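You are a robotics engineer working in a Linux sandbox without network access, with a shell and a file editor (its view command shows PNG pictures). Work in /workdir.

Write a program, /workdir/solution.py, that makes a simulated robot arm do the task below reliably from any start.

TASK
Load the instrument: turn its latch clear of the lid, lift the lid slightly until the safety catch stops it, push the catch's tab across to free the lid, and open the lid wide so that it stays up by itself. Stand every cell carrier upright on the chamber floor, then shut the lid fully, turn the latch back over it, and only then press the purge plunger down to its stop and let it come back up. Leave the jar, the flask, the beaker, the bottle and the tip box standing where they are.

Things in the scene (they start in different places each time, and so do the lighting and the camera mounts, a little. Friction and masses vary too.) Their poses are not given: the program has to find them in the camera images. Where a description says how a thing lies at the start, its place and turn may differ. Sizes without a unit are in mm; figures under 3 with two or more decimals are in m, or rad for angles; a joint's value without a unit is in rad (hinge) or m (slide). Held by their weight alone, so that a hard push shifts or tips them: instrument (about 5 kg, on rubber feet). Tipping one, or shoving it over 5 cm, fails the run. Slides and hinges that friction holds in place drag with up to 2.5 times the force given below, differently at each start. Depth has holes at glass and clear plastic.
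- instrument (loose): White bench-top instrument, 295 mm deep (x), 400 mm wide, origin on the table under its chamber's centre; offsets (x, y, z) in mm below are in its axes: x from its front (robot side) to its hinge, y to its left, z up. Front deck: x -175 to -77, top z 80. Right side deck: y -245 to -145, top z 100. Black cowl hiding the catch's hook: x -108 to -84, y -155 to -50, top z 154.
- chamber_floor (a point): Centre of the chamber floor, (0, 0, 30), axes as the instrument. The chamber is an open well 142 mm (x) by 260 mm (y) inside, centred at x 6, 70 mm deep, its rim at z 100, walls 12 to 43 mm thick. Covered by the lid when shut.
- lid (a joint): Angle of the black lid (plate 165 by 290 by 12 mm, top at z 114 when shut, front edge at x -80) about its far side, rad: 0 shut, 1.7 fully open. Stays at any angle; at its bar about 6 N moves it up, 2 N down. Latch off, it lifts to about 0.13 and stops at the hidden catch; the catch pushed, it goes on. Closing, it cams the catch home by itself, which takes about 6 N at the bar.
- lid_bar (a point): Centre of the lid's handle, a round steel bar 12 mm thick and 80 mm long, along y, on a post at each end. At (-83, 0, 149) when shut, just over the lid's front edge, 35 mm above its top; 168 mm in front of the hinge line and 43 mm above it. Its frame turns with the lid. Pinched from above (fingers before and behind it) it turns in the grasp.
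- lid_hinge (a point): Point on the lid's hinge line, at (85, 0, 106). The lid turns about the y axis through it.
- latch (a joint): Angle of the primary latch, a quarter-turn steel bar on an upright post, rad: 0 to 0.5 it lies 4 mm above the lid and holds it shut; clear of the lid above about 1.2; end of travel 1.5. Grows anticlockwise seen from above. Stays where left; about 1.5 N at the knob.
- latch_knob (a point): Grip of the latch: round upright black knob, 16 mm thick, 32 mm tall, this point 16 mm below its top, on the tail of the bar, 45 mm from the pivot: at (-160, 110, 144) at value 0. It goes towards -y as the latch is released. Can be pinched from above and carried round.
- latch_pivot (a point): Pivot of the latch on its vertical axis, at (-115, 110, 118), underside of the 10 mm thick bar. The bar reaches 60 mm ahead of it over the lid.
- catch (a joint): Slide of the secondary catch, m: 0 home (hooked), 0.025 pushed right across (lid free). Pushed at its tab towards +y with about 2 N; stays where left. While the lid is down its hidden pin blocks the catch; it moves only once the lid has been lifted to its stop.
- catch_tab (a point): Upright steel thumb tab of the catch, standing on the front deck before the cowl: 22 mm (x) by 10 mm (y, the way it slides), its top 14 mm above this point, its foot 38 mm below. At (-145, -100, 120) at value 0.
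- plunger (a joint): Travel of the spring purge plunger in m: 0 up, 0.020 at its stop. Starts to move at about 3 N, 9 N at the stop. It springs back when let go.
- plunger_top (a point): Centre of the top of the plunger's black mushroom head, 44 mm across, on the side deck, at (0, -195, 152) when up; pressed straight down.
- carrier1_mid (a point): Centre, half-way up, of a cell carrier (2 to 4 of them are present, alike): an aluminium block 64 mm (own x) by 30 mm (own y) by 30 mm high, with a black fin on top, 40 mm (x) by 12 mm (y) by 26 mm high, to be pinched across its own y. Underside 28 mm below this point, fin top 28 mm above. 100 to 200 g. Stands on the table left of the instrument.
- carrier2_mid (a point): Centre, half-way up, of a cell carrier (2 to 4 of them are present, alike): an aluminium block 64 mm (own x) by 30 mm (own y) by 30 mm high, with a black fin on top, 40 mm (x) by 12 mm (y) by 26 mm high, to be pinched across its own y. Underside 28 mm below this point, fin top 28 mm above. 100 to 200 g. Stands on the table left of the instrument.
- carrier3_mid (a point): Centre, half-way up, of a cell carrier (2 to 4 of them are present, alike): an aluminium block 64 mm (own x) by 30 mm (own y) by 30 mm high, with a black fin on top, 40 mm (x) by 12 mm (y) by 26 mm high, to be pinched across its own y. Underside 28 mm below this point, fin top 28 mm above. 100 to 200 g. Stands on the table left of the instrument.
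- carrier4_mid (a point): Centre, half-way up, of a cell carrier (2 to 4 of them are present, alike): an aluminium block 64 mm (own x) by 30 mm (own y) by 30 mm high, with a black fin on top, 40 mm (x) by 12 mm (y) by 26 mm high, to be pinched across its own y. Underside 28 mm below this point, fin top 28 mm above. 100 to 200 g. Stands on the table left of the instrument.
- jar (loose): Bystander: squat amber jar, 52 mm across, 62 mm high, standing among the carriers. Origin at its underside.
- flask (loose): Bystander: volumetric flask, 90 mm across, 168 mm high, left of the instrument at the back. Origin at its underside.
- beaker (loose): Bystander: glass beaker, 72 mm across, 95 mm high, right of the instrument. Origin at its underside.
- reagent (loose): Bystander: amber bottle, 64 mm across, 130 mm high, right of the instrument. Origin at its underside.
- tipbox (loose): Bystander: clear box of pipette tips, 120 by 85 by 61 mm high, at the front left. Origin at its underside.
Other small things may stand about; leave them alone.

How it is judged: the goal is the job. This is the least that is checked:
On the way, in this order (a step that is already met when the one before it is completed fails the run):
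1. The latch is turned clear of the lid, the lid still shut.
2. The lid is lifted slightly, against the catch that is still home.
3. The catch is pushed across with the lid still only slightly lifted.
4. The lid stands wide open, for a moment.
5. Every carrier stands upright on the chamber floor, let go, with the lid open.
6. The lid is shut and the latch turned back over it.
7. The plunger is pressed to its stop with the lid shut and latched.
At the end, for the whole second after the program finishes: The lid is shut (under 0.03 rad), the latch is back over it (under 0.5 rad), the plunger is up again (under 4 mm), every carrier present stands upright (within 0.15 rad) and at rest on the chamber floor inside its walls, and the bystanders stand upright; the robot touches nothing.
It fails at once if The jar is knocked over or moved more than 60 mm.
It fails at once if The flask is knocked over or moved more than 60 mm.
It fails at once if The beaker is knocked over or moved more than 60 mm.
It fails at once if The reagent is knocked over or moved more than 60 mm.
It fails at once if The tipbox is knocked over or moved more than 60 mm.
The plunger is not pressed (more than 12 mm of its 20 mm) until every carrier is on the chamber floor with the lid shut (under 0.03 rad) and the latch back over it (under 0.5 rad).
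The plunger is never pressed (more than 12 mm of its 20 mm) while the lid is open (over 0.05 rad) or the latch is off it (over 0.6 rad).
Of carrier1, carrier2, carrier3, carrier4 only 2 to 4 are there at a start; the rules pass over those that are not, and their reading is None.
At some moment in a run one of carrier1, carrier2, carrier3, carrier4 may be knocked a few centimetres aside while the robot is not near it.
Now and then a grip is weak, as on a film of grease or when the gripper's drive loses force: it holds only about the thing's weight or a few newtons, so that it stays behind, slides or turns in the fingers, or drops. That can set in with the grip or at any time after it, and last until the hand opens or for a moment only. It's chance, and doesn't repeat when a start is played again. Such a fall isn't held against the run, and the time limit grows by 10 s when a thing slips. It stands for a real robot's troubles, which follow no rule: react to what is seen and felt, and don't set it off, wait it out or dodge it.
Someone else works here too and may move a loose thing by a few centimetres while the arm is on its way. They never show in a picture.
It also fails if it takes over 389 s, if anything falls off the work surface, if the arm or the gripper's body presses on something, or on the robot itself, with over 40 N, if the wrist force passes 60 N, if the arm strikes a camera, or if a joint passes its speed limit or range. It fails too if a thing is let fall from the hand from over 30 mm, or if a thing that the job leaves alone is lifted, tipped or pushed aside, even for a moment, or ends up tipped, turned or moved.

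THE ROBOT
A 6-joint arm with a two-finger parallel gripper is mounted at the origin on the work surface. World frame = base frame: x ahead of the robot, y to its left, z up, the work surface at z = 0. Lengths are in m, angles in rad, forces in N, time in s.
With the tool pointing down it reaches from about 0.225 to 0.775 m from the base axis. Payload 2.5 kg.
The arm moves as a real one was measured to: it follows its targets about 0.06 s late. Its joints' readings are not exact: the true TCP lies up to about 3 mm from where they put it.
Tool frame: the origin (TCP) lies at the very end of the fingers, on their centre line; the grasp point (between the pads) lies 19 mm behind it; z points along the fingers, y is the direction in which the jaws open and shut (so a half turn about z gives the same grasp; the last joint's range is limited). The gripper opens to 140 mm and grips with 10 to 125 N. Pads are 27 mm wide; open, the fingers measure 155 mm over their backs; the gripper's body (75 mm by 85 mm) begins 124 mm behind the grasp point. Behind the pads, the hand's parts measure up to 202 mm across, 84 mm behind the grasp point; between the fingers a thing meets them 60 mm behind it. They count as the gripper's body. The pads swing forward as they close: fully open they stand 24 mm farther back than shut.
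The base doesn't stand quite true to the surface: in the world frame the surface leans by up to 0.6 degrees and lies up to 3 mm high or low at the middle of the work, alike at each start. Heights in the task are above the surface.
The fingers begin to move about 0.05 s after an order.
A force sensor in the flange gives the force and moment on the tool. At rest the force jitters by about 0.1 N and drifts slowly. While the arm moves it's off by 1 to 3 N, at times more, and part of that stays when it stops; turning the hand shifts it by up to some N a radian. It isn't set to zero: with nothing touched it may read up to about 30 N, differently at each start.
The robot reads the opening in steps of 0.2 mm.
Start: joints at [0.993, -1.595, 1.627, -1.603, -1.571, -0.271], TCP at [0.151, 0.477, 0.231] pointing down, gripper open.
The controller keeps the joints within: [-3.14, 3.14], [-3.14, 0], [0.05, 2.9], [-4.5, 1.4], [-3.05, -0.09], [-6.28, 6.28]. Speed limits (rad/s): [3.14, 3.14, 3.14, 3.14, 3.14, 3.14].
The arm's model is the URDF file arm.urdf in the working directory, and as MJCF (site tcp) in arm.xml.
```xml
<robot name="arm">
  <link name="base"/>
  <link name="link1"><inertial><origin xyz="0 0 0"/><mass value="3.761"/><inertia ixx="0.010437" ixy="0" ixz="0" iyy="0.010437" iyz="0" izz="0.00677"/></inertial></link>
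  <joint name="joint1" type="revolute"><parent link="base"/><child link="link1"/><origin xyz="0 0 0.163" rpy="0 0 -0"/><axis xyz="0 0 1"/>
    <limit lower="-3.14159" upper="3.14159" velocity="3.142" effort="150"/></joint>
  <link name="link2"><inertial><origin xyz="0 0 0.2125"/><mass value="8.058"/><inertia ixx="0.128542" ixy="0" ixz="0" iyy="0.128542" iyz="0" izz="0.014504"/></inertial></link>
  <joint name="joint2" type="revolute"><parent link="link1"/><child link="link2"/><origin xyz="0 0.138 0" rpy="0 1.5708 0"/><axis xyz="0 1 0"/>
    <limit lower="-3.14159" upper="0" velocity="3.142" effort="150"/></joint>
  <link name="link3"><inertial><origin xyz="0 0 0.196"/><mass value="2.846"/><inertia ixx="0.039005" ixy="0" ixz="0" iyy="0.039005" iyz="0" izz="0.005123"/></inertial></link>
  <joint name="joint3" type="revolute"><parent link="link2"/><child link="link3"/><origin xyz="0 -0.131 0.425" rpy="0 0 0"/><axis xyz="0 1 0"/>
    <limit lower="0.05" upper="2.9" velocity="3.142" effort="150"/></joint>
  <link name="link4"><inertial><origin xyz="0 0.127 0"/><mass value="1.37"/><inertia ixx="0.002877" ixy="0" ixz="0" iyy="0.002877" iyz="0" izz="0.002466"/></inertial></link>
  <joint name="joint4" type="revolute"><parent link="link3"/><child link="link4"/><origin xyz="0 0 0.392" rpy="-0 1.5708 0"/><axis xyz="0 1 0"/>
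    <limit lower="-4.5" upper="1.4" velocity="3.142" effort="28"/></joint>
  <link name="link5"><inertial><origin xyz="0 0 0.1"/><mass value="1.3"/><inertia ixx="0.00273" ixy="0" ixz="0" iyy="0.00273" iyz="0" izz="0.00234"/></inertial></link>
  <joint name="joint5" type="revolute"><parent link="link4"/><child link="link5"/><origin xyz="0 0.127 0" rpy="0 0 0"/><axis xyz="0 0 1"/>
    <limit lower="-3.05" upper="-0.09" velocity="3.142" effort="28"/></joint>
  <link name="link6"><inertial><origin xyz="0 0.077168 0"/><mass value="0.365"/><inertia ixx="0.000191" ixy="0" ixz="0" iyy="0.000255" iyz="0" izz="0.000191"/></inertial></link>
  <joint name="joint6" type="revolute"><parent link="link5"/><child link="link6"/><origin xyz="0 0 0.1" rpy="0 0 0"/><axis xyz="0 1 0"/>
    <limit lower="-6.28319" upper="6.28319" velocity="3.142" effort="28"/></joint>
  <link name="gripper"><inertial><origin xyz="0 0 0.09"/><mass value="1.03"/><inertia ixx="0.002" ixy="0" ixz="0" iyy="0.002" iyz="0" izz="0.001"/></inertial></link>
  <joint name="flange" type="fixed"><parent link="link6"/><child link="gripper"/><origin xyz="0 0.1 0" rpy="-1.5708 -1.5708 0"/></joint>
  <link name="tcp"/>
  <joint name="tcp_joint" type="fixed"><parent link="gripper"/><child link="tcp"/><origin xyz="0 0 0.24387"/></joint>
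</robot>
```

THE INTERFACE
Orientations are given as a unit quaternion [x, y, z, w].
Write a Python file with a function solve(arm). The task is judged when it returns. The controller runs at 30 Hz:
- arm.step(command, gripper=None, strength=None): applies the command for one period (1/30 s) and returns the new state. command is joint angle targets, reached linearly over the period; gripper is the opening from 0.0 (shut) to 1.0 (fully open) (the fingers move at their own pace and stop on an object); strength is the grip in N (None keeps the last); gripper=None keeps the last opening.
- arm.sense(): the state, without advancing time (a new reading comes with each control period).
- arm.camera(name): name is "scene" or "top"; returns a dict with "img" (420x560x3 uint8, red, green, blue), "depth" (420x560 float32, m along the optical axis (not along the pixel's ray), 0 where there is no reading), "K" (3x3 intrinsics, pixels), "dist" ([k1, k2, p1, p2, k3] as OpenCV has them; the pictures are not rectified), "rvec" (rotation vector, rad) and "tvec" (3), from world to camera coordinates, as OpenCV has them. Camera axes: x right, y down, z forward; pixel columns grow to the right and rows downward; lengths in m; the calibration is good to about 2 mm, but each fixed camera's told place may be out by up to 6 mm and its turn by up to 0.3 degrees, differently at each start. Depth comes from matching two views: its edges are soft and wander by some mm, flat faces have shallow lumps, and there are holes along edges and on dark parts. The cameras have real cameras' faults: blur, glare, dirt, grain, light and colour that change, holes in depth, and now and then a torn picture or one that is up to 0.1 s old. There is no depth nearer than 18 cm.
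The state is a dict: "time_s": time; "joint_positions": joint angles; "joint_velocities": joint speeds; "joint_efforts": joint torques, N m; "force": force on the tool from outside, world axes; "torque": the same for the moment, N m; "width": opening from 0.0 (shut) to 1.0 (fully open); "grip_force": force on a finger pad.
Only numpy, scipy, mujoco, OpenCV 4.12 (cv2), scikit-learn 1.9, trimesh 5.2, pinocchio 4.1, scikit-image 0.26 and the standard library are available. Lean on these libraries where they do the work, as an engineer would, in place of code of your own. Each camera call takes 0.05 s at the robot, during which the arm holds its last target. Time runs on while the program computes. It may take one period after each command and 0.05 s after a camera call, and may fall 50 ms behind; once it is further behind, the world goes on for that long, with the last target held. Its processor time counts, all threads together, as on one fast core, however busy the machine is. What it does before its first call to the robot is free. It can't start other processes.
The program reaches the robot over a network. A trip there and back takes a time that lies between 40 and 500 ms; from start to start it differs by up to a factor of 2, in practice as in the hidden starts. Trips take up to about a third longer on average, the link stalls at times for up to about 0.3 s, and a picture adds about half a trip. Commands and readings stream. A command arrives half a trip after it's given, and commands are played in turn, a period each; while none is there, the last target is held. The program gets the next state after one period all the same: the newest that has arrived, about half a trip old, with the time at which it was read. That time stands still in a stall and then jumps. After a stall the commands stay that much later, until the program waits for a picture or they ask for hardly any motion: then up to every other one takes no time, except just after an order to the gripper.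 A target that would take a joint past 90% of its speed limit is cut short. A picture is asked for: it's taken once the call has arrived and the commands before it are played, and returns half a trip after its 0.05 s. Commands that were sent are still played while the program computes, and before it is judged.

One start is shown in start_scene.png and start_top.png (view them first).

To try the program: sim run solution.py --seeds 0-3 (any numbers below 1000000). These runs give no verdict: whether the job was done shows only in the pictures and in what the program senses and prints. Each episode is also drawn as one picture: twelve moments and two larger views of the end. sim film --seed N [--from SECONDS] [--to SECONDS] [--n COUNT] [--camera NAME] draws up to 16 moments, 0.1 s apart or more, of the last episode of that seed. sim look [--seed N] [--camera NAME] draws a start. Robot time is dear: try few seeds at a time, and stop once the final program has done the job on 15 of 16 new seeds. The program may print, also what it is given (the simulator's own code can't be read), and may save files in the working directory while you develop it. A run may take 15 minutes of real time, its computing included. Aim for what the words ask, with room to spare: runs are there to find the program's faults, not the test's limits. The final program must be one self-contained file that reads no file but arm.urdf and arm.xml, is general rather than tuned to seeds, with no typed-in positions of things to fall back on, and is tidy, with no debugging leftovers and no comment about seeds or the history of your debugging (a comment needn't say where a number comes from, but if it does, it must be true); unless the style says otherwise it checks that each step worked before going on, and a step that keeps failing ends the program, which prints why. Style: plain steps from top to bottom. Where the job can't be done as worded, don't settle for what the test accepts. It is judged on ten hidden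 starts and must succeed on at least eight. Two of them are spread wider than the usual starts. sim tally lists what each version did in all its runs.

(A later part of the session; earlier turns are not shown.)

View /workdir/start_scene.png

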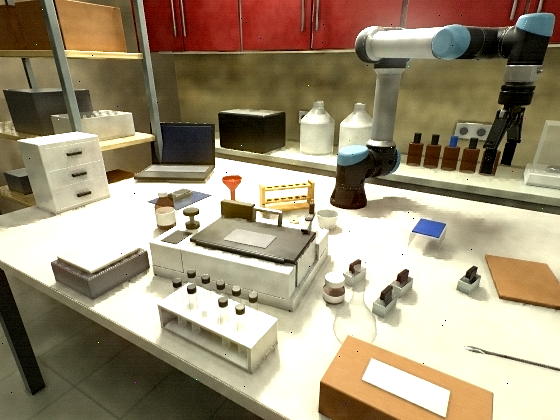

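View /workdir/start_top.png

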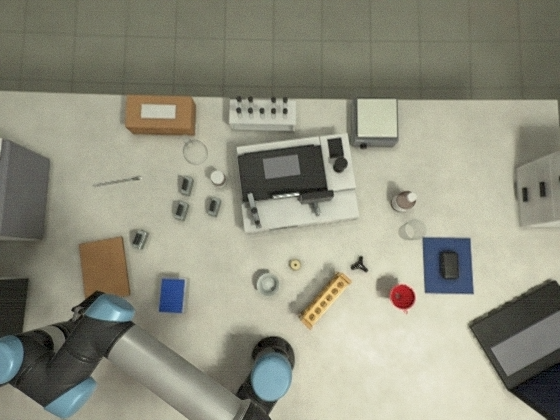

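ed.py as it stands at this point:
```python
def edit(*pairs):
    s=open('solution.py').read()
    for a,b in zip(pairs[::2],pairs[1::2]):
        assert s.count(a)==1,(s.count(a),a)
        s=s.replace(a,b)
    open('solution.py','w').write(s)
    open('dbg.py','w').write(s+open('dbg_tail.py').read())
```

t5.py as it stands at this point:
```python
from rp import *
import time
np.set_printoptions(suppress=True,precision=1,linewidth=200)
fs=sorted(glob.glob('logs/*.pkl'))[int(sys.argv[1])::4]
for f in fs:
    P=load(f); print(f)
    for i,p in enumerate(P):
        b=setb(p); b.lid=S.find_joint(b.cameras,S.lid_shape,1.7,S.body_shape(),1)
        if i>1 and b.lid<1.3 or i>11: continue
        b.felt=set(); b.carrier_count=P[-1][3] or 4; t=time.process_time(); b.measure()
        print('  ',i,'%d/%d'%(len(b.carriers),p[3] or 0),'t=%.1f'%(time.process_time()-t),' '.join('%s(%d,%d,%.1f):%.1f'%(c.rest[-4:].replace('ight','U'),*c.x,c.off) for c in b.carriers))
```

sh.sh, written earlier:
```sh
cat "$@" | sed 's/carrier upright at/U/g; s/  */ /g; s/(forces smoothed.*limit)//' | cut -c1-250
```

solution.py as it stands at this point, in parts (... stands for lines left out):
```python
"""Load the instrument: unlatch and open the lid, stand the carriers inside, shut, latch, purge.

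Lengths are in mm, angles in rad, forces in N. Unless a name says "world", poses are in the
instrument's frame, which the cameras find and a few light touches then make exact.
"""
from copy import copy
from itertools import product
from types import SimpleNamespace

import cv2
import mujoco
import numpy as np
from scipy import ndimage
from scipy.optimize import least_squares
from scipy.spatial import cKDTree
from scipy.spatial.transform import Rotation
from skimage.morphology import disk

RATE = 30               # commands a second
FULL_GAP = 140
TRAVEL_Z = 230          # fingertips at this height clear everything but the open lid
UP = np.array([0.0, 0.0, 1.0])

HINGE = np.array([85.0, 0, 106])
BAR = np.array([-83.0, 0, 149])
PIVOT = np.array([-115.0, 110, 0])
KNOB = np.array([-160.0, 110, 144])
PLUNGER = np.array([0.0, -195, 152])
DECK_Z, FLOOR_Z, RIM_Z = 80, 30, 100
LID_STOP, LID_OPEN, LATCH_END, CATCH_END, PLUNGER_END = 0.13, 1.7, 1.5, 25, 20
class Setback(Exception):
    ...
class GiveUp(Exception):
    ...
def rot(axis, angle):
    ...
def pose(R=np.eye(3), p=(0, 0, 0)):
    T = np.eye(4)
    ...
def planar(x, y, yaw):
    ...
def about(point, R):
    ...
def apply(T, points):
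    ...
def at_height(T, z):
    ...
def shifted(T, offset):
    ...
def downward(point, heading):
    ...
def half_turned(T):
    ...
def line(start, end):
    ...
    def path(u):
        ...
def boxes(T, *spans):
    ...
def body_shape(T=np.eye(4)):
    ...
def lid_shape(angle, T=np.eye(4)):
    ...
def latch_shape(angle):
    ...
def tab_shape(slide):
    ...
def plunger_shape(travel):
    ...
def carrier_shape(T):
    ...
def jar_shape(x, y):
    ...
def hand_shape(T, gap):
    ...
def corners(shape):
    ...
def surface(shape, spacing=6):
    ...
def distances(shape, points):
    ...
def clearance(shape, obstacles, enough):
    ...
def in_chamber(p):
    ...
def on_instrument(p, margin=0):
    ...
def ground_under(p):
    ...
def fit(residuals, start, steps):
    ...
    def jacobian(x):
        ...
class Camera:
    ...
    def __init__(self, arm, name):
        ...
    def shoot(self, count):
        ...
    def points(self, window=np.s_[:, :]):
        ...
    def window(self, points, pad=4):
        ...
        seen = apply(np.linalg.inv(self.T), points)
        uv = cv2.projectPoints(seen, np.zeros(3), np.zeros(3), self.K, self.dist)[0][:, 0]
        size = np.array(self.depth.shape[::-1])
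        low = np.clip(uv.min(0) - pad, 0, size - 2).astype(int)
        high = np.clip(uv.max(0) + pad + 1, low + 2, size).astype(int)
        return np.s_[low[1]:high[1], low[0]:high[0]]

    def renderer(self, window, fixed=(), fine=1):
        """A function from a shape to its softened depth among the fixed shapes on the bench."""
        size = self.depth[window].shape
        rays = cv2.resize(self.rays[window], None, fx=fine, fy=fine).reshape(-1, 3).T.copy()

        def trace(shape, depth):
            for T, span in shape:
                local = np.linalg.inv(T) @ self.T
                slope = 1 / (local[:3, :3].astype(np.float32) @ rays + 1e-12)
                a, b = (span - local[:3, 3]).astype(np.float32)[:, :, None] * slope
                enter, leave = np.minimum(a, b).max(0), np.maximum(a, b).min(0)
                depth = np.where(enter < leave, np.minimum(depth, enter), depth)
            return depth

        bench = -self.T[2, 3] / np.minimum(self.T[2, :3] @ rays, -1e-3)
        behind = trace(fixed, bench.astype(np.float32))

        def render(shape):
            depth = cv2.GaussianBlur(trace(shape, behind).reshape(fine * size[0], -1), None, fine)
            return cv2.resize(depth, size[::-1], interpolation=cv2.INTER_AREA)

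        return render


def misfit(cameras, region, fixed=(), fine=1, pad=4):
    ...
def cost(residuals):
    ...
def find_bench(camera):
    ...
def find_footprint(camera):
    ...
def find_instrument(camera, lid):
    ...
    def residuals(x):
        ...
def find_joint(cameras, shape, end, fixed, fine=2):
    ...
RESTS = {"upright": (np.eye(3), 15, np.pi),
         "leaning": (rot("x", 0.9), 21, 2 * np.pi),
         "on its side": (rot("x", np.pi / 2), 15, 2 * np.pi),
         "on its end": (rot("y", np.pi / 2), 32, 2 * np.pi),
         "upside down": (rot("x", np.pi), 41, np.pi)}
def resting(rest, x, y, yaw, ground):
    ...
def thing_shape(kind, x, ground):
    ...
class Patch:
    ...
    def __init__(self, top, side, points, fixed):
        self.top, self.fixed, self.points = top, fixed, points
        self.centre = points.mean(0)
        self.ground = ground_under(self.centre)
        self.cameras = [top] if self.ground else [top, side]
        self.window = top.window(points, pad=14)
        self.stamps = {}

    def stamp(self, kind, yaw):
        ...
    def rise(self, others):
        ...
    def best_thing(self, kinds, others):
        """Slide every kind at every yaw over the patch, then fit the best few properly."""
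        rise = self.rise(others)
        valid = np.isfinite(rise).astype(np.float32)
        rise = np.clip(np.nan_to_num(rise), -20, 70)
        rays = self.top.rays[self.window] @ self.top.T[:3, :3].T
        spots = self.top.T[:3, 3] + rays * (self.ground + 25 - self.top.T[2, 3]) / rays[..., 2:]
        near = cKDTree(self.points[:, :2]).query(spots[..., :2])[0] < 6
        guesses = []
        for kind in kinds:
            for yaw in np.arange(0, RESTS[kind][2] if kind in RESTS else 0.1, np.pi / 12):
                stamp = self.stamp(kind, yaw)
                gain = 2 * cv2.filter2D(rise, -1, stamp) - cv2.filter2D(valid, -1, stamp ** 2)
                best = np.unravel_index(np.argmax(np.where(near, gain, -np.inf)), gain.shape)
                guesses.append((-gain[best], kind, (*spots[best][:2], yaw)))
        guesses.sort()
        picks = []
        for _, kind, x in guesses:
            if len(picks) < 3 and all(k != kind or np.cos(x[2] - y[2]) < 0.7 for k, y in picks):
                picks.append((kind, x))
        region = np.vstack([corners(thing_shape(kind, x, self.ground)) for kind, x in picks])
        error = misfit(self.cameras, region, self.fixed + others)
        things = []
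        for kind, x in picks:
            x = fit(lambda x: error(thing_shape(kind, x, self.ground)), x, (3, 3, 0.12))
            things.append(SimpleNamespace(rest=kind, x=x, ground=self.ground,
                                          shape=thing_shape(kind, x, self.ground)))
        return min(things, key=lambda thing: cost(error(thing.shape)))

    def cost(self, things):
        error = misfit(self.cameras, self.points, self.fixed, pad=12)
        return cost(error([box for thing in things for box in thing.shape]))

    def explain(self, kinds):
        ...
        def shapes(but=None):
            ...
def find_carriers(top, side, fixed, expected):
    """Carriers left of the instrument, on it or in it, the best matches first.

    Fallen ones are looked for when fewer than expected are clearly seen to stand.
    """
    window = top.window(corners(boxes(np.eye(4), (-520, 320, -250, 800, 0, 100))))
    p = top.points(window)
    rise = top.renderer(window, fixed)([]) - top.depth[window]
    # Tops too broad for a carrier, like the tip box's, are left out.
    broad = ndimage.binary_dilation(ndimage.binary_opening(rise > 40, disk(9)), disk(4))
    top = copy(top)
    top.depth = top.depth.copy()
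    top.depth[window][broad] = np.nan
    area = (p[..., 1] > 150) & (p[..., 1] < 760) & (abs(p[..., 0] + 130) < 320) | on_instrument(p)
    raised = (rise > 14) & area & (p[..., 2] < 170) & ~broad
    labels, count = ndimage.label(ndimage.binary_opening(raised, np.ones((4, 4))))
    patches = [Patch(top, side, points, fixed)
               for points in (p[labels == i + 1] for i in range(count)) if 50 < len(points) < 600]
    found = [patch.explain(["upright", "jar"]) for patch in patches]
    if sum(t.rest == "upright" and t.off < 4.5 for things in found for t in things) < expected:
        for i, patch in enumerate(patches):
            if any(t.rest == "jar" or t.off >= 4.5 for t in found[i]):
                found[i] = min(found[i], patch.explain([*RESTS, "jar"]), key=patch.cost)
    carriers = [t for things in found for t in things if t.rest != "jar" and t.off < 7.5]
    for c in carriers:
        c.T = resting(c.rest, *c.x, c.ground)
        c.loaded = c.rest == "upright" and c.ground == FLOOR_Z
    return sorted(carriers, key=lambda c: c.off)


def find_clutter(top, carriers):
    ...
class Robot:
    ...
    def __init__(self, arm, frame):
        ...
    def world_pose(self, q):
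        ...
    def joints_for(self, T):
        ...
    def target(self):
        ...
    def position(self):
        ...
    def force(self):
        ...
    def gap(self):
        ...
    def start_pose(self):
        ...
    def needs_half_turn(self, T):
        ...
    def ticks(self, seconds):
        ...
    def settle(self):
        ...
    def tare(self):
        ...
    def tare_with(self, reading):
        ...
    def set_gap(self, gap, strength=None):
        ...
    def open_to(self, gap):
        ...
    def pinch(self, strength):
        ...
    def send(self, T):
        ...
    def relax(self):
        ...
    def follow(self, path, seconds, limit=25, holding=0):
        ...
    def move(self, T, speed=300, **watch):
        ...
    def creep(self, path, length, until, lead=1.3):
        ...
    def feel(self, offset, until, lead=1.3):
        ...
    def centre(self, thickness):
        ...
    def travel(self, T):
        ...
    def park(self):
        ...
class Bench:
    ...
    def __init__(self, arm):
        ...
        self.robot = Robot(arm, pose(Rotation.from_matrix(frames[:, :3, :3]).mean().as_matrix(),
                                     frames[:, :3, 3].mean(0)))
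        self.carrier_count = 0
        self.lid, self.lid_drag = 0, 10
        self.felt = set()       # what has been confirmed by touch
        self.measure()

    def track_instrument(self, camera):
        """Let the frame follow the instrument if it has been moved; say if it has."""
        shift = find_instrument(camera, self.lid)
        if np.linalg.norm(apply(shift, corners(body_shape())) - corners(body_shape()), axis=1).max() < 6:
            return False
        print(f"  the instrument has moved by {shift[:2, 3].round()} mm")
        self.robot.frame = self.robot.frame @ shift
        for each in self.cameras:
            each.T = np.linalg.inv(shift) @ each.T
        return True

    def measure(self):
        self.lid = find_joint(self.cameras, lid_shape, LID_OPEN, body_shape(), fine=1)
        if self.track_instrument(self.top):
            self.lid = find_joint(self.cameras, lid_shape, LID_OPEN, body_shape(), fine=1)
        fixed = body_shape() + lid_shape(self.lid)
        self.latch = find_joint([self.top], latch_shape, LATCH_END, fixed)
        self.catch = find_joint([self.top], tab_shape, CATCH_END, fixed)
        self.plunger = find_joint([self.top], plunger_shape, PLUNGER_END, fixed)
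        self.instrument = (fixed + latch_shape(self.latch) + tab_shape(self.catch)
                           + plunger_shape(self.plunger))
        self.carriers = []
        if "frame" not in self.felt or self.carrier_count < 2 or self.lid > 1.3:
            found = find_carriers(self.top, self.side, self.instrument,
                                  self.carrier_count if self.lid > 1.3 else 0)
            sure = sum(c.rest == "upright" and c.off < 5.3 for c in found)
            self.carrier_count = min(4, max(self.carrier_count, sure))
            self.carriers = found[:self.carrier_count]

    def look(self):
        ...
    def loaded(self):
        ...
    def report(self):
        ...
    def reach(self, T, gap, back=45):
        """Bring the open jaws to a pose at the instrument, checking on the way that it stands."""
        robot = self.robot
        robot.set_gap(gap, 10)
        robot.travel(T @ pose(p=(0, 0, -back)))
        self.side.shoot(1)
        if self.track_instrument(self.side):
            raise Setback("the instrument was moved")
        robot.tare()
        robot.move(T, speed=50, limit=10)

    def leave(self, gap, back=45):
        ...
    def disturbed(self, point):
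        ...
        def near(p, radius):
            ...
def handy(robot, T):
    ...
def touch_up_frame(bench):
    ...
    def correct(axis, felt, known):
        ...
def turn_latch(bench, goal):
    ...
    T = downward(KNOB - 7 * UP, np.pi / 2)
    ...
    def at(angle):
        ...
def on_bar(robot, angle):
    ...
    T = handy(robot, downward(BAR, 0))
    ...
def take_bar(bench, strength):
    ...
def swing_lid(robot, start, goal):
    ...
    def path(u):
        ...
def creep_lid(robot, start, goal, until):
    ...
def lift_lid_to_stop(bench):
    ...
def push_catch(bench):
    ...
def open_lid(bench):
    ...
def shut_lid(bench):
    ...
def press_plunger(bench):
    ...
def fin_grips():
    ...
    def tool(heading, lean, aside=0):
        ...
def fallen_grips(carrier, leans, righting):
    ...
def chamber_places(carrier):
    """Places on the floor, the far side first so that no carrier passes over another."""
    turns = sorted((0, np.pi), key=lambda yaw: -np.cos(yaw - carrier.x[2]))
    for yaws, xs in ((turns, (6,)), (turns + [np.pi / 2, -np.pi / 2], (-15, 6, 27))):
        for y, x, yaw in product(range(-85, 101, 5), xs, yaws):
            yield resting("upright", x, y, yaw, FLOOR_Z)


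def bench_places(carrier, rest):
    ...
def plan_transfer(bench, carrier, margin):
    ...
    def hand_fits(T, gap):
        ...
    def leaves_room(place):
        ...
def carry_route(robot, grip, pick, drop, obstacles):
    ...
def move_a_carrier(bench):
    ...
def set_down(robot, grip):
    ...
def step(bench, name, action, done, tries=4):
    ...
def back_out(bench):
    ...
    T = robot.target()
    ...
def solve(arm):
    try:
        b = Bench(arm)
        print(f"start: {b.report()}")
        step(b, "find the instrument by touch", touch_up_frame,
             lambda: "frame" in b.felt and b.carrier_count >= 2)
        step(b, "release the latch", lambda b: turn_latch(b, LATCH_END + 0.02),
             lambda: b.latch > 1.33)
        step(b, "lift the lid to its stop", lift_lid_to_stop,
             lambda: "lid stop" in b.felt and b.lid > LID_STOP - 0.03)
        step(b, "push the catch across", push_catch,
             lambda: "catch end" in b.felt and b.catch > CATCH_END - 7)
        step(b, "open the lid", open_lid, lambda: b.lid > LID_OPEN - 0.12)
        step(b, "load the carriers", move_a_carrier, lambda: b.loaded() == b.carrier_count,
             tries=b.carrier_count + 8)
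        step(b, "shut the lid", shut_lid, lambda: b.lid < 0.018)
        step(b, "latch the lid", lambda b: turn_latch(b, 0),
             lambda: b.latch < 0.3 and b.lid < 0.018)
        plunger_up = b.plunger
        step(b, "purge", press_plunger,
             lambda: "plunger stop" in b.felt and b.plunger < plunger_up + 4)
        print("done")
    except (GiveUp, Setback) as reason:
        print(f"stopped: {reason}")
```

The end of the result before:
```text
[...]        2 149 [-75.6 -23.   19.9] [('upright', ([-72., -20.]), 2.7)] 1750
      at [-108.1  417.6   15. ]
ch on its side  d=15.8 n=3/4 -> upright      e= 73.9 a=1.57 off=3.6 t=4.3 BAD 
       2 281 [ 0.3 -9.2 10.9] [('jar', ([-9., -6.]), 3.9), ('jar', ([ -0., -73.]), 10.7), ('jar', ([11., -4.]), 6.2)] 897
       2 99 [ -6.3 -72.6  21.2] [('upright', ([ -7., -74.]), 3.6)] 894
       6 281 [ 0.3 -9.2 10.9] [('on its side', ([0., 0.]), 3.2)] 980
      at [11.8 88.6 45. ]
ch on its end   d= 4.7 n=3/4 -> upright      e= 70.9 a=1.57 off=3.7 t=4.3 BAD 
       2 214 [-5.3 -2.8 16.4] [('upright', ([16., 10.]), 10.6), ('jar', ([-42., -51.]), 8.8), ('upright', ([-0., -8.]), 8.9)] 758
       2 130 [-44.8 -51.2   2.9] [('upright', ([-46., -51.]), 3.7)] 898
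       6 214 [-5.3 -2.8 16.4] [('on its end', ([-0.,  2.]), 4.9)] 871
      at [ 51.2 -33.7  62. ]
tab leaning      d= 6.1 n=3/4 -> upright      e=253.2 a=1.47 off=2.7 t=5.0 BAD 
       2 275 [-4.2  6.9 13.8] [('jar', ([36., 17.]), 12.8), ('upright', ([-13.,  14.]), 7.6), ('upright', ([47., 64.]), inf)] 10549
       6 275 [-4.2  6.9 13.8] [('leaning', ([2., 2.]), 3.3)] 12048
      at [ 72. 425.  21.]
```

```bash
cd /workdir; python - <<'E'
from ed import edit
s=open('solution.py').read()
a=s.index('    def track_instrument'); b=s.index('        fixed = body_shape() + lid_shape(self.lid)')
edit(s[a:b],'''    def instrument_shift(self, camera):
        """How the instrument has moved from the frame's origin, or None if it has not."""
        shift, box = find_instrument(camera, self.lid), corners(body_shape())
        return shift if np.linalg.norm(apply(shift, box) - box, axis=1).max() > 6 else None

    def measure(self):
        for _ in range(3):
            self.lid = find_joint(self.cameras, lid_shape, LID_OPEN, body_shape(), fine=1)
            shift = self.instrument_shift(self.top)
            if shift is None:
                break
            print(f"  the instrument has moved by {shift[:2, 3].round()} mm")
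            self.robot.frame = self.robot.frame @ shift
            for camera in self.cameras:
                camera.T = np.linalg.inv(shift) @ camera.T
''',
'if self.track_instrument(self.side):','if self.instrument_shift(self.side) is not None:',
'''    def renderer(self''','''    def without(self, window, mask):
        """A copy that has holes at the masked pixels of a window."""
        other = copy(self)
        other.depth = self.depth.copy()
        other.depth[window][mask] = np.nan
        return other

    def renderer(self''',
'''    top = copy(top)
    top.depth = top.depth.copy()
    top.depth[window][broad] = np.nan
''','''    top = top.without(window, broad)
''',
'''        self.top, self.fixed, self.points = top, fixed, points
        self.centre = points.mean(0)
        self.ground = ground_under(self.centre)
        self.cameras = [top] if self.ground else [top, side]
        self.window = top.window(points, pad=14)
        self.stamps = {}
''','''        self.fixed, self.points, self.outline = fixed, points, cKDTree(points[:, :2])
        self.centre = points.mean(0)
        self.ground = ground_under(self.centre)
        self.cameras = [self.alone(camera) for camera in ([top] if self.ground else [top, side])]
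        self.top = self.cameras[0]
        self.window = top.window(points, pad=14)
        self.stamps = {}

    def alone(self, camera):
        """The camera's view with the neighbours blanked out."""
        window = camera.window(self.points, pad=30)
        p = np.nan_to_num(camera.points(window))
        apart = self.outline.query(p[..., :2], distance_upper_bound=20)[0] > 10
        return camera.without(window, apart & (p[..., 2] > self.ground + 8))
''',
'cKDTree(self.points[:, :2]).query(spots','self.outline.query(spots',
'''        return cost(error([box for thing in things for box in thing.shape]))
''','''        return cost(error([box for t in things for box in t.shape])) * (1 + 0.15 * len(things))
''',
'range(-85, 101, 5)','[*range(-75, 101, 5), -85, -95]',
'''        step(b, "shut the lid", shut_lid, lambda: b.lid < 0.018)
''','''        step(b, "shut the lid", shut_lid, lambda: b.lid < shut + 0.012)
''',
'b.latch < 0.3 and b.lid < 0.018','b.latch < 0.3 and b.lid < shut + 0.012',
'''        step(b, "release the latch"''','''        shut = b.lid    # as these cameras read it
        step(b, "release the latch"''',
'b.lid > LID_STOP - 0.03','b.lid > shut + LID_STOP - 0.025')
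E
export OMP_NUM_THREADS=1 OPENBLAS_NUM_THREADS=1; for i in 1 2 3 4; do python syn.py 1$i 24 > /tmp/s$i 2>&1 & done; wait; cat /tmp/s[1-4] | grep -e BAD -e '^     ' -e Err| sed 's/array//g' | cut -c1-190; cat /tmp/s[1-4] | grep -c n=;  for i in 0 1 2 3; do python t5.py $i > /tmp/s$i 2>&1 & done; wait; cat /tmp/s[0-3] | sed 's/([^)]*)//g; s/t=//' | tr '\n' '|' | tr -s ' '
```

```text
ch upside down  d= 8.7 n=4/4 -> upright      e= 28.8 a=3.14 off=4.4 t=1.8 BAD 
       2 229 [1.4 0.6 4.2] [('upright', ([9., 8.]), 4.4), ('upright', ([ 3., -2.]), 7.7)] 367
      at [-23.6  57.2  71. ]
ch on its side  d= 6.5 n=4/4 -> upright      e= 52.3 a=1.57 off=4.2 t=1.8 BAD 
       2 252 [-0.7 -8.2 10.1] [('jar', ([-6., -7.]), 5.6), ('upright', ([52.,  6.]), 4.2)] 422
       2 118 [-31.3 -75.3  20.8] [('upright', ([-36., -76.]), 3.1)] 149
      at [38.1 42.4 45. ]
96
logs/228152474.pkl| 0 3/0 1.2 U:3.0 U:3.5 U:3.6| 1 3/0 1.0 U:2.6 U:3.2 U:3.6|logs/229231577.pkl| 0 4/0 1.2 U:2.6 U:3.0 U:3.4 U:3.8| 1 4/0 1.3 U:2.8 U:3.0 U:3.3 U:3.5| 5 4/4 1.2 U:2.5 U:2.7 U:3.5 U:3.9| 6 4/4 1.2 U:2.5 U:2.7 U:3.6 U:3.8| 7 4/4 1.2 U:2.4 U:2.8 U:3.4 U:4.3| 8 4/4 1.1 U:3.0 U:3.1 U:3.7 U:4.3| 9 4/4 1.0 U:2.8 U:3.1 U:3.2 U:3.2|logs/230502755.pkl| 0 4/4 1.4 U:2.4 U:2.6 U:2.7 U:3.6| 1 4/4 1.4 U:2.3 U:3.3 U:3.3 U:3.8| 5 4/4 1.4 U:2.4 U:2.6 U:3.0 U:3.5| 6 4/4 1.4 U:2.8 U:2.8 U:3.3 U:3.6| 7 4/4 1.4 U:2.4 U:3.1 U:3.3 U:3.5| 8 4/4 1.3 U:2.1 U:3.1 U:3.3 U:4.0| 9 4/4 1.2 U:3.4 U:3.5 U:3.8 U:4.3| 10 4/4 1.2 U:3.0 U:3.2 U:3.3 U:4.2|logs/231117367.pkl| 0 2/2 0.8 U:2.2 U:2.9| 1 2/2 0.8 U:2.3 U:2.9| 5 2/2 0.8 U:2.9 U:2.9| 6 2/2 3.2 side:2.6 U:2.8| 7 2/2 3.1 end:2.9 side:2.9| 8 2/2 2.3 U:3.4 end:3.7| 9 2/2 2.3 U:2.7 end:2.9| 10 2/2 3.2 U:2.6 down:3.6| 11 2/2 3.1 U:2.4 down:4.2|logs/232652034.pkl| 0 3/3 1.2 U:2.5 U:2.6 U:3.7| 1 3/3 1.1 U:2.5 U:3.2 U:3.5| 5 3/3 1.2 U:2.7 U:3.0 U:3.7| 6 3/3 1.1 U:2.6 U:3.2 U:3.4| 7 3/3 1.3 U:2.6 U:3.6 U:3.6| 8 3/3 1.1 U:2.5 U:2.8 U:3.8| 9 3/3 1.0 U:2.5 U:3.0 U:3.2|logs/232947612.pkl| 0 2/2 0.8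 U:2.3 U:3.8| 1 2/2 0.8 U:2.7 U:3.8| 5 2/2 0.9 U:3.1 U:3.2| 6 2/2 0.7 U:2.9 U:4.0| 7 2/2 0.8 U:3.1 U:4.0| 8 2/2 0.7 U:3.6 U:3.8|logs/228411094.pkl| 0 4/0 1.2 U:2.6 U:2.7 U:2.9 U:3.3| 1 4/0 1.1 U:2.7 U:2.9 U:3.1 U:3.2| 5 4/4 1.2 U:2.4 U:2.7 U:2.8 U:3.6| 6 4/4 1.2 U:3.0 U:3.3 U:3.8 U:3.9| 7 4/4 2.2 U:3.0 U:3.1 U:3.6 U:3.9| 8 4/4 1.1 U:2.8 U:3.7 U:4.3 U:4.4| 9 4/4 1.1 U:2.6 U:3.5 U:3.9 U:4.2| 10 4/4 1.1 U:3.1 U:3.3 U:3.5 U:3.9| 11 4/4 2.6 U:2.7 U:3.5 U:3.7 U:4.5|logs/229253666.pkl| 0 4/0 1.3 U:2.9 U:3.3 U:3.5 U:4.5| 1 4/0 1.4 U:3.1 U:3.4 U:3.7 U:4.3| 5 4/4 1.3 U:2.9 U:3.5 U:3.6 U:4.2| 6 4/4 1.3 U:3.1 U:3.4 U:3.4 U:3.6| 7 4/4 1.3 U:2.8 U:2.9 U:3.6 U:4.0| 8 4/4 1.0 U:2.7 U:2.9 U:3.3 U:3.6| 9 4/4 1.2 U:2.3 U:2.6 U:3.9 U:4.0|logs/230724117.pkl| 0 2/2 0.8 U:2.5 U:2.5| 1 2/2 0.8 U:3.0 U:3.4| 5 2/2 0.8 U:3.1 U:3.1| 6 2/2 2.3 side:2.3 U:2.4| 7 2/2 2.2 U:2.5 side:3.6| 8 2/2 2.2 side:2.9 U:3.4| 9 2/2 2.2 side:2.4 U:3.0| 10 2/2 0.8 U:3.0 U:4.0| 11 2/2 0.8 U:3.5 U:4.1|logs/231127137.pkl| 0 4/4 2.2 U:2.5 U:2.6 U:2.9 U:3.5| 1 4/4 1.4 U:2.9 U:3.4 U:3.4 U:3.5| 5 4/4 1.4 U:2.9 U:3.1 U:3.2 U:3.3| 6 4/4 1.4 U:2.3 U:2.7 U:2.7 U:4.4| 7 4/4 1.3 U:3.0 U:3.1 U:3.7 U:4.2| 8 4/4 1.3 U:2.9 U:3.1 U:3.6 U:3.7| 9 4/4 2.1 U:3.0 U:3.3 U:3.6 U:3.9|logs/232682371.pkl| 0 4/4 1.2 U:2.7 U:3.4 U:3.9 U:4.0| 1 4/4 1.2 U:3.3 U:3.4 U:4.2 U:4.7| 5 4/4 1.2 U:3.1 U:3.5 U:3.9 U:4.0| 6 4/4 2.6 U:3.7 U:4.0 U:4.0 U:4.6| 7 4/4 1.1 U:3.1 U:3.3 U:4.0 U:4.2| 8 4/4 3.3 U:3.3 U:3.8 U:4.7 U:4.7| 9 4/4 1.1 U:3.2 U:3.4 U:3.8 U:3.9| 10 4/4 0.9 U:2.6 U:3.1 U:3.3 U:4.0|logs/229197365.pkl| 0 3/0 1.2 U:3.0 U:3.5 U:3.6| 1 3/0 1.0 U:3.3 U:3.7 U:3.9| 5 3/3 1.0 U:2.8 U:3.2 U:3.5| 6 3/3 0.9 U:2.4 U:3.4 U:4.1| 7 3/3 0.9 U:2.5 U:3.1 U:3.2| 8 3/3 0.9 U:3.0 U:3.0 U:3.6|logs/230113243.pkl| 0 2/2 0.8 U:2.1 U:2.9|logs/231041165.pkl| 0 2/2 0.8 U:2.1 U:2.9| 1 2/2 0.8 U:2.4 U:3.4| 5 2/2 1.5 U:3.3 U:4.3| 6 2/2 0.8 U:3.6 U:4.0| 7 2/2 0.7 U:2.6 U:3.9|logs/232611077.pkl| 0 3/3 1.0 U:3.3 U:3.6 U:5.0| 1 3/3 1.0 U:3.2 U:3.2 U:4.0| 5 3/3 1.0 U:2.4 U:3.3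 U:3.6| 6 3/3 1.0 U:3.1 U:3.3 U:3.4| 7 3/3 1.0 U:2.4 U:3.0 U:4.1| 8 3/3 0.9 U:2.7 U:3.5 U:3.9| 9 3/3 0.9 U:3.6 U:3.7 U:4.1|logs/232704730.pkl| 0 2/2 0.8 U:2.2 U:2.9| 1 2/2 0.8 U:2.6 U:3.0| 5 2/2 0.8 U:2.7 U:3.2| 6 2/2 3.4 side:2.6 U:2.6| 7 2/2 4.0 side:2.8 end:3.5| 8 2/2 2.3 end:3.1 U:3.3| 9 2/2 2.3 U:2.8 end:3.8| 10 2/2 0.8 U:2.8 U:3.8| 11 2/2 0.7 U:2.6 U:3.5|logs/229222191.pkl| 0 4/0 1.4 U:2.4 U:2.6 U:2.7 U:3.6| 1 4/0 1.3 U:2.4 U:3.1 U:3.2 U:4.3| 5 4/3 1.2 U:2.4 U:2.9 U:3.0 U:3.2| 6 4/3 1.4 U:2.4 U:3.1 U:3.1 U:3.4| 7 4/3 1.3 U:2.6 U:2.8 U:3.3 U:3.3| 8 4/3 1.3 U:2.3 U:3.3 U:3.5 U:3.6| 9 4/3 1.3 U:3.4 U:4.0 U:4.1 U:4.3|logs/230256092.pkl| 0 2/2 0.8 U:2.2 U:2.9| 1 2/2 0.8 U:2.6 U:2.9|logs/231108343.pkl| 0 3/3 1.0 U:2.5 U:2.6 U:2.7| 1 3/3 0.9 U:2.7 U:2.8 U:3.8| 5 3/3 1.0 U:2.6 U:3.1 U:3.4| 6 3/3 2.4 U:2.6 U:4.4 U:5.1| 7 3/3 2.4 U:2.7 U:4.1 U:4.8| 8 3/3 0.8 U:3.2 U:3.3 U:3.8|logs/232643731.pkl| 0 3/3 1.1 U:2.8 U:2.8 U:3.1| 1 3/3 1.1 U:3.0 U:3.1 U:3.2| 5 3/3 1.0 U:2.5 U:3.0 U:3.5| 6 3/3 1.0 U:3.0 U:3.4 U:3.6| 7 3/3 0.8 U:3.0 U:3.1 U:3.2| 8 3/3 0.9 U:3.2 U:3.3 U:3.4| 9 3/3 0.8 U:3.0 U:3.0 U:3.5|logs/232938976.pkl| 0 2/2 0.8 U:3.0 U:4.5| 1 2/2 1.9 U:3.3 U:4.2| 6 2/2 1.0 U:3.1 U:3.3| 7 2/2 0.9 U:2.9 U:3.4| 8 2/2 0.9 U:3.2 U:3.2|
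```

```bash
cd /workdir; python - <<'E'
from ed import edit
edit('''    if sum(t.rest == "upright" and t.off < 4.5 for things in found for t in things) < expected:
        for i, patch in enumerate(patches):
            if any(t.rest == "jar" or t.off >= 4.5 for t in found[i]):
''','''    clear = [all(t.rest == "upright" and t.off < CLEAR_MATCH for t in things) for things in found]
    if sum(len(things) for things in compress(found, clear)) < expected:
        for i, patch in enumerate(patches):
            if not clear[i]:
''',
'import product','import compress, product',
'''            sure = sum(c.rest == "upright" and c.off < 5.3 for c in found)
''','''            # While the lid is shut none can have fallen, so a fair match is a carrier too.
            worst = CLEAR_MATCH if self.lid > 1.3 else FAIR_MATCH
            sure = sum(c.rest == "upright" and c.off < worst for c in found)
''',
't.off < 7.5]','t.off < POOR_MATCH]',
'''UP = np.array''','''CLEAR_MATCH, FAIR_MATCH, POOR_MATCH = 4.5, 6.5, 7.5     # mean depth errors of a fitted carrier
UP = np.array''')
E
sim run dbg.py --seeds 20-27 > rC.txt; cat > sh2.sh <<'E'
sh sh.sh "$@" | grep -e '^seed.*ran' -e peaks -e setback -e moved -e stopped: -e done -e logs -e Error -e 'carrier [ol]' -e upside -e start: -e fail| cut -c1-210
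E
sh sh2.sh rC.txt; sim tally | tail -4
```

```text
seed 20: ran (219.57 s, 5.84 s of it while the program computed)
 peaks : {'wrist_N': 31.9, 'joint_speed': 0.6}; upsets: ['carrier1 was moved 26 mm at 32.7 s']
 start: lid 0.005, latch 0.10, catch 1 mm, plunger 3 mm; U [-187. 580. 15.]; U [-98. 331. 15.]; U [ 15. 384. 15.]; U [-206. 424. 15.]
 done
 logs/234463738.pkl
seed 21: ran (215.52 s, 5.13 s of it while the program computed)
 peaks : {'wrist_N': 28.04, 'joint_speed': 0.6}; upsets: ['carrier1 knocked at 43.1 s']
 start: lid 0.000, latch 0.21, catch 2 mm, plunger 4 mm; U [-26. 258. 15.]; U [-129. 313. 15.]; U [-294. 410. 15.]; U [-300. 277. 15.]
 done
 logs/234452958.pkl
seed 22: ran (219.38 s, 6.97 s of it while the program computed)
 peaks : {'wrist_N': 30.47, 'joint_speed': 0.6}
 start: lid -0.004, latch 0.25, catch 0 mm, plunger -0 mm; U [-126. 250. 15.]; U [-73. 347. 15.]; U [-226. 295. 15.]; U [ 29. 384. 15.]
 done
 logs/234457506.pkl
seed 23: ran (196.01 s, 3.19 s of it while the program computed)
 peaks : {'wrist_N': 29.54, 'joint_speed': 0.6}; upsets: ['carrier4 knocked at 35.1 s', 'carrier1 was moved 27 mm at 93.1 s']
 start: lid -0.003, latch 0.18, catch 0 mm, plunger 1 mm; U [-270. 367. 15.]; U [-15. 321. 15.]
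 setback: something was moved while the arm was on its way
 done
 logs/234416095.pkl
seed 24: ran (224.28 s, 9.03 s of it while the program computed)
 peaks : {'wrist_N': 31.25, 'joint_speed': 0.59}; upsets: ['carrier2 knocked at 31.7 s', 'carrier1 was moved 35 mm at 31.8 s']
 start: lid -0.001, latch 0.10, catch 0 mm, plunger 3 mm; U [-96. 297. 15.]; U [-268. 282. 15.]; U [ 16. 260. 15.]; U [-115. 387. 15.]
 done
 logs/234755227.pkl
seed 25: ran (238.64 s, 6.61 s of it while the program computed)
 peaks : {'wrist_N': 29.41, 'joint_speed': 0.6}
 start: lid 0.001, latch 0.12, catch 1 mm, plunger 0 mm; U [-76. 518. 15.]; U [ 44. 420. 15.]; U [-172. 506. 15.]; U [-223. 601. 15.]
 done
 logs/234807052.pkl
seed 26: ran (226.2 s, 5.65 s of it while the program computed)
 peaks : {'wrist_N': 29.63, 'joint_speed': 0.59}; upsets: ['carrier1 knocked at 58.1 s']
 start: lid 0.001, latch 0.10, catch -0 mm, plunger 3 mm; U [ 25. 389. 15.]; U [ 87. 213. 15.]; U [-97. 333. 15.]; U [-144. 459. 15.]
 setback: the grip was lost
 done
 logs/234809201.pkl
seed 27: ran (252.7 s, 6.74 s of it while the program computed)
 peaks : {'wrist_N': 34.16, 'joint_speed': 0.63}; upsets: ['carrier1 was moved 32 mm at 99.5 s']
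 start: lid 0.000, latch 0.05, catch 0 mm, plunger 4 mm; U [-13. 543. 15.]; U [-127. 557. 15.]; U [ 32. 466. 15.]
 setback: the grip was lost
 setback: the grip was lost
 done
 logs/234864502.pkl
version 13, dbg.py: 6 runs, on seeds 14-19; peak wrist force 32 N, highest fall 0 mm, largest shift of a thing to be left alone 0 mm
version 14, hB.py: 1 runs, on seeds 10; peak wrist force 29 N, highest fall 0 mm, largest shift of a thing to be left alone 0 mm
version 15, dbg.py: 8 runs, on seeds 20-27; peak wrist force 34 N, highest fall 0 mm, largest shift of a thing to be left alone 0 mm
The program as it stands hasn't run.
```

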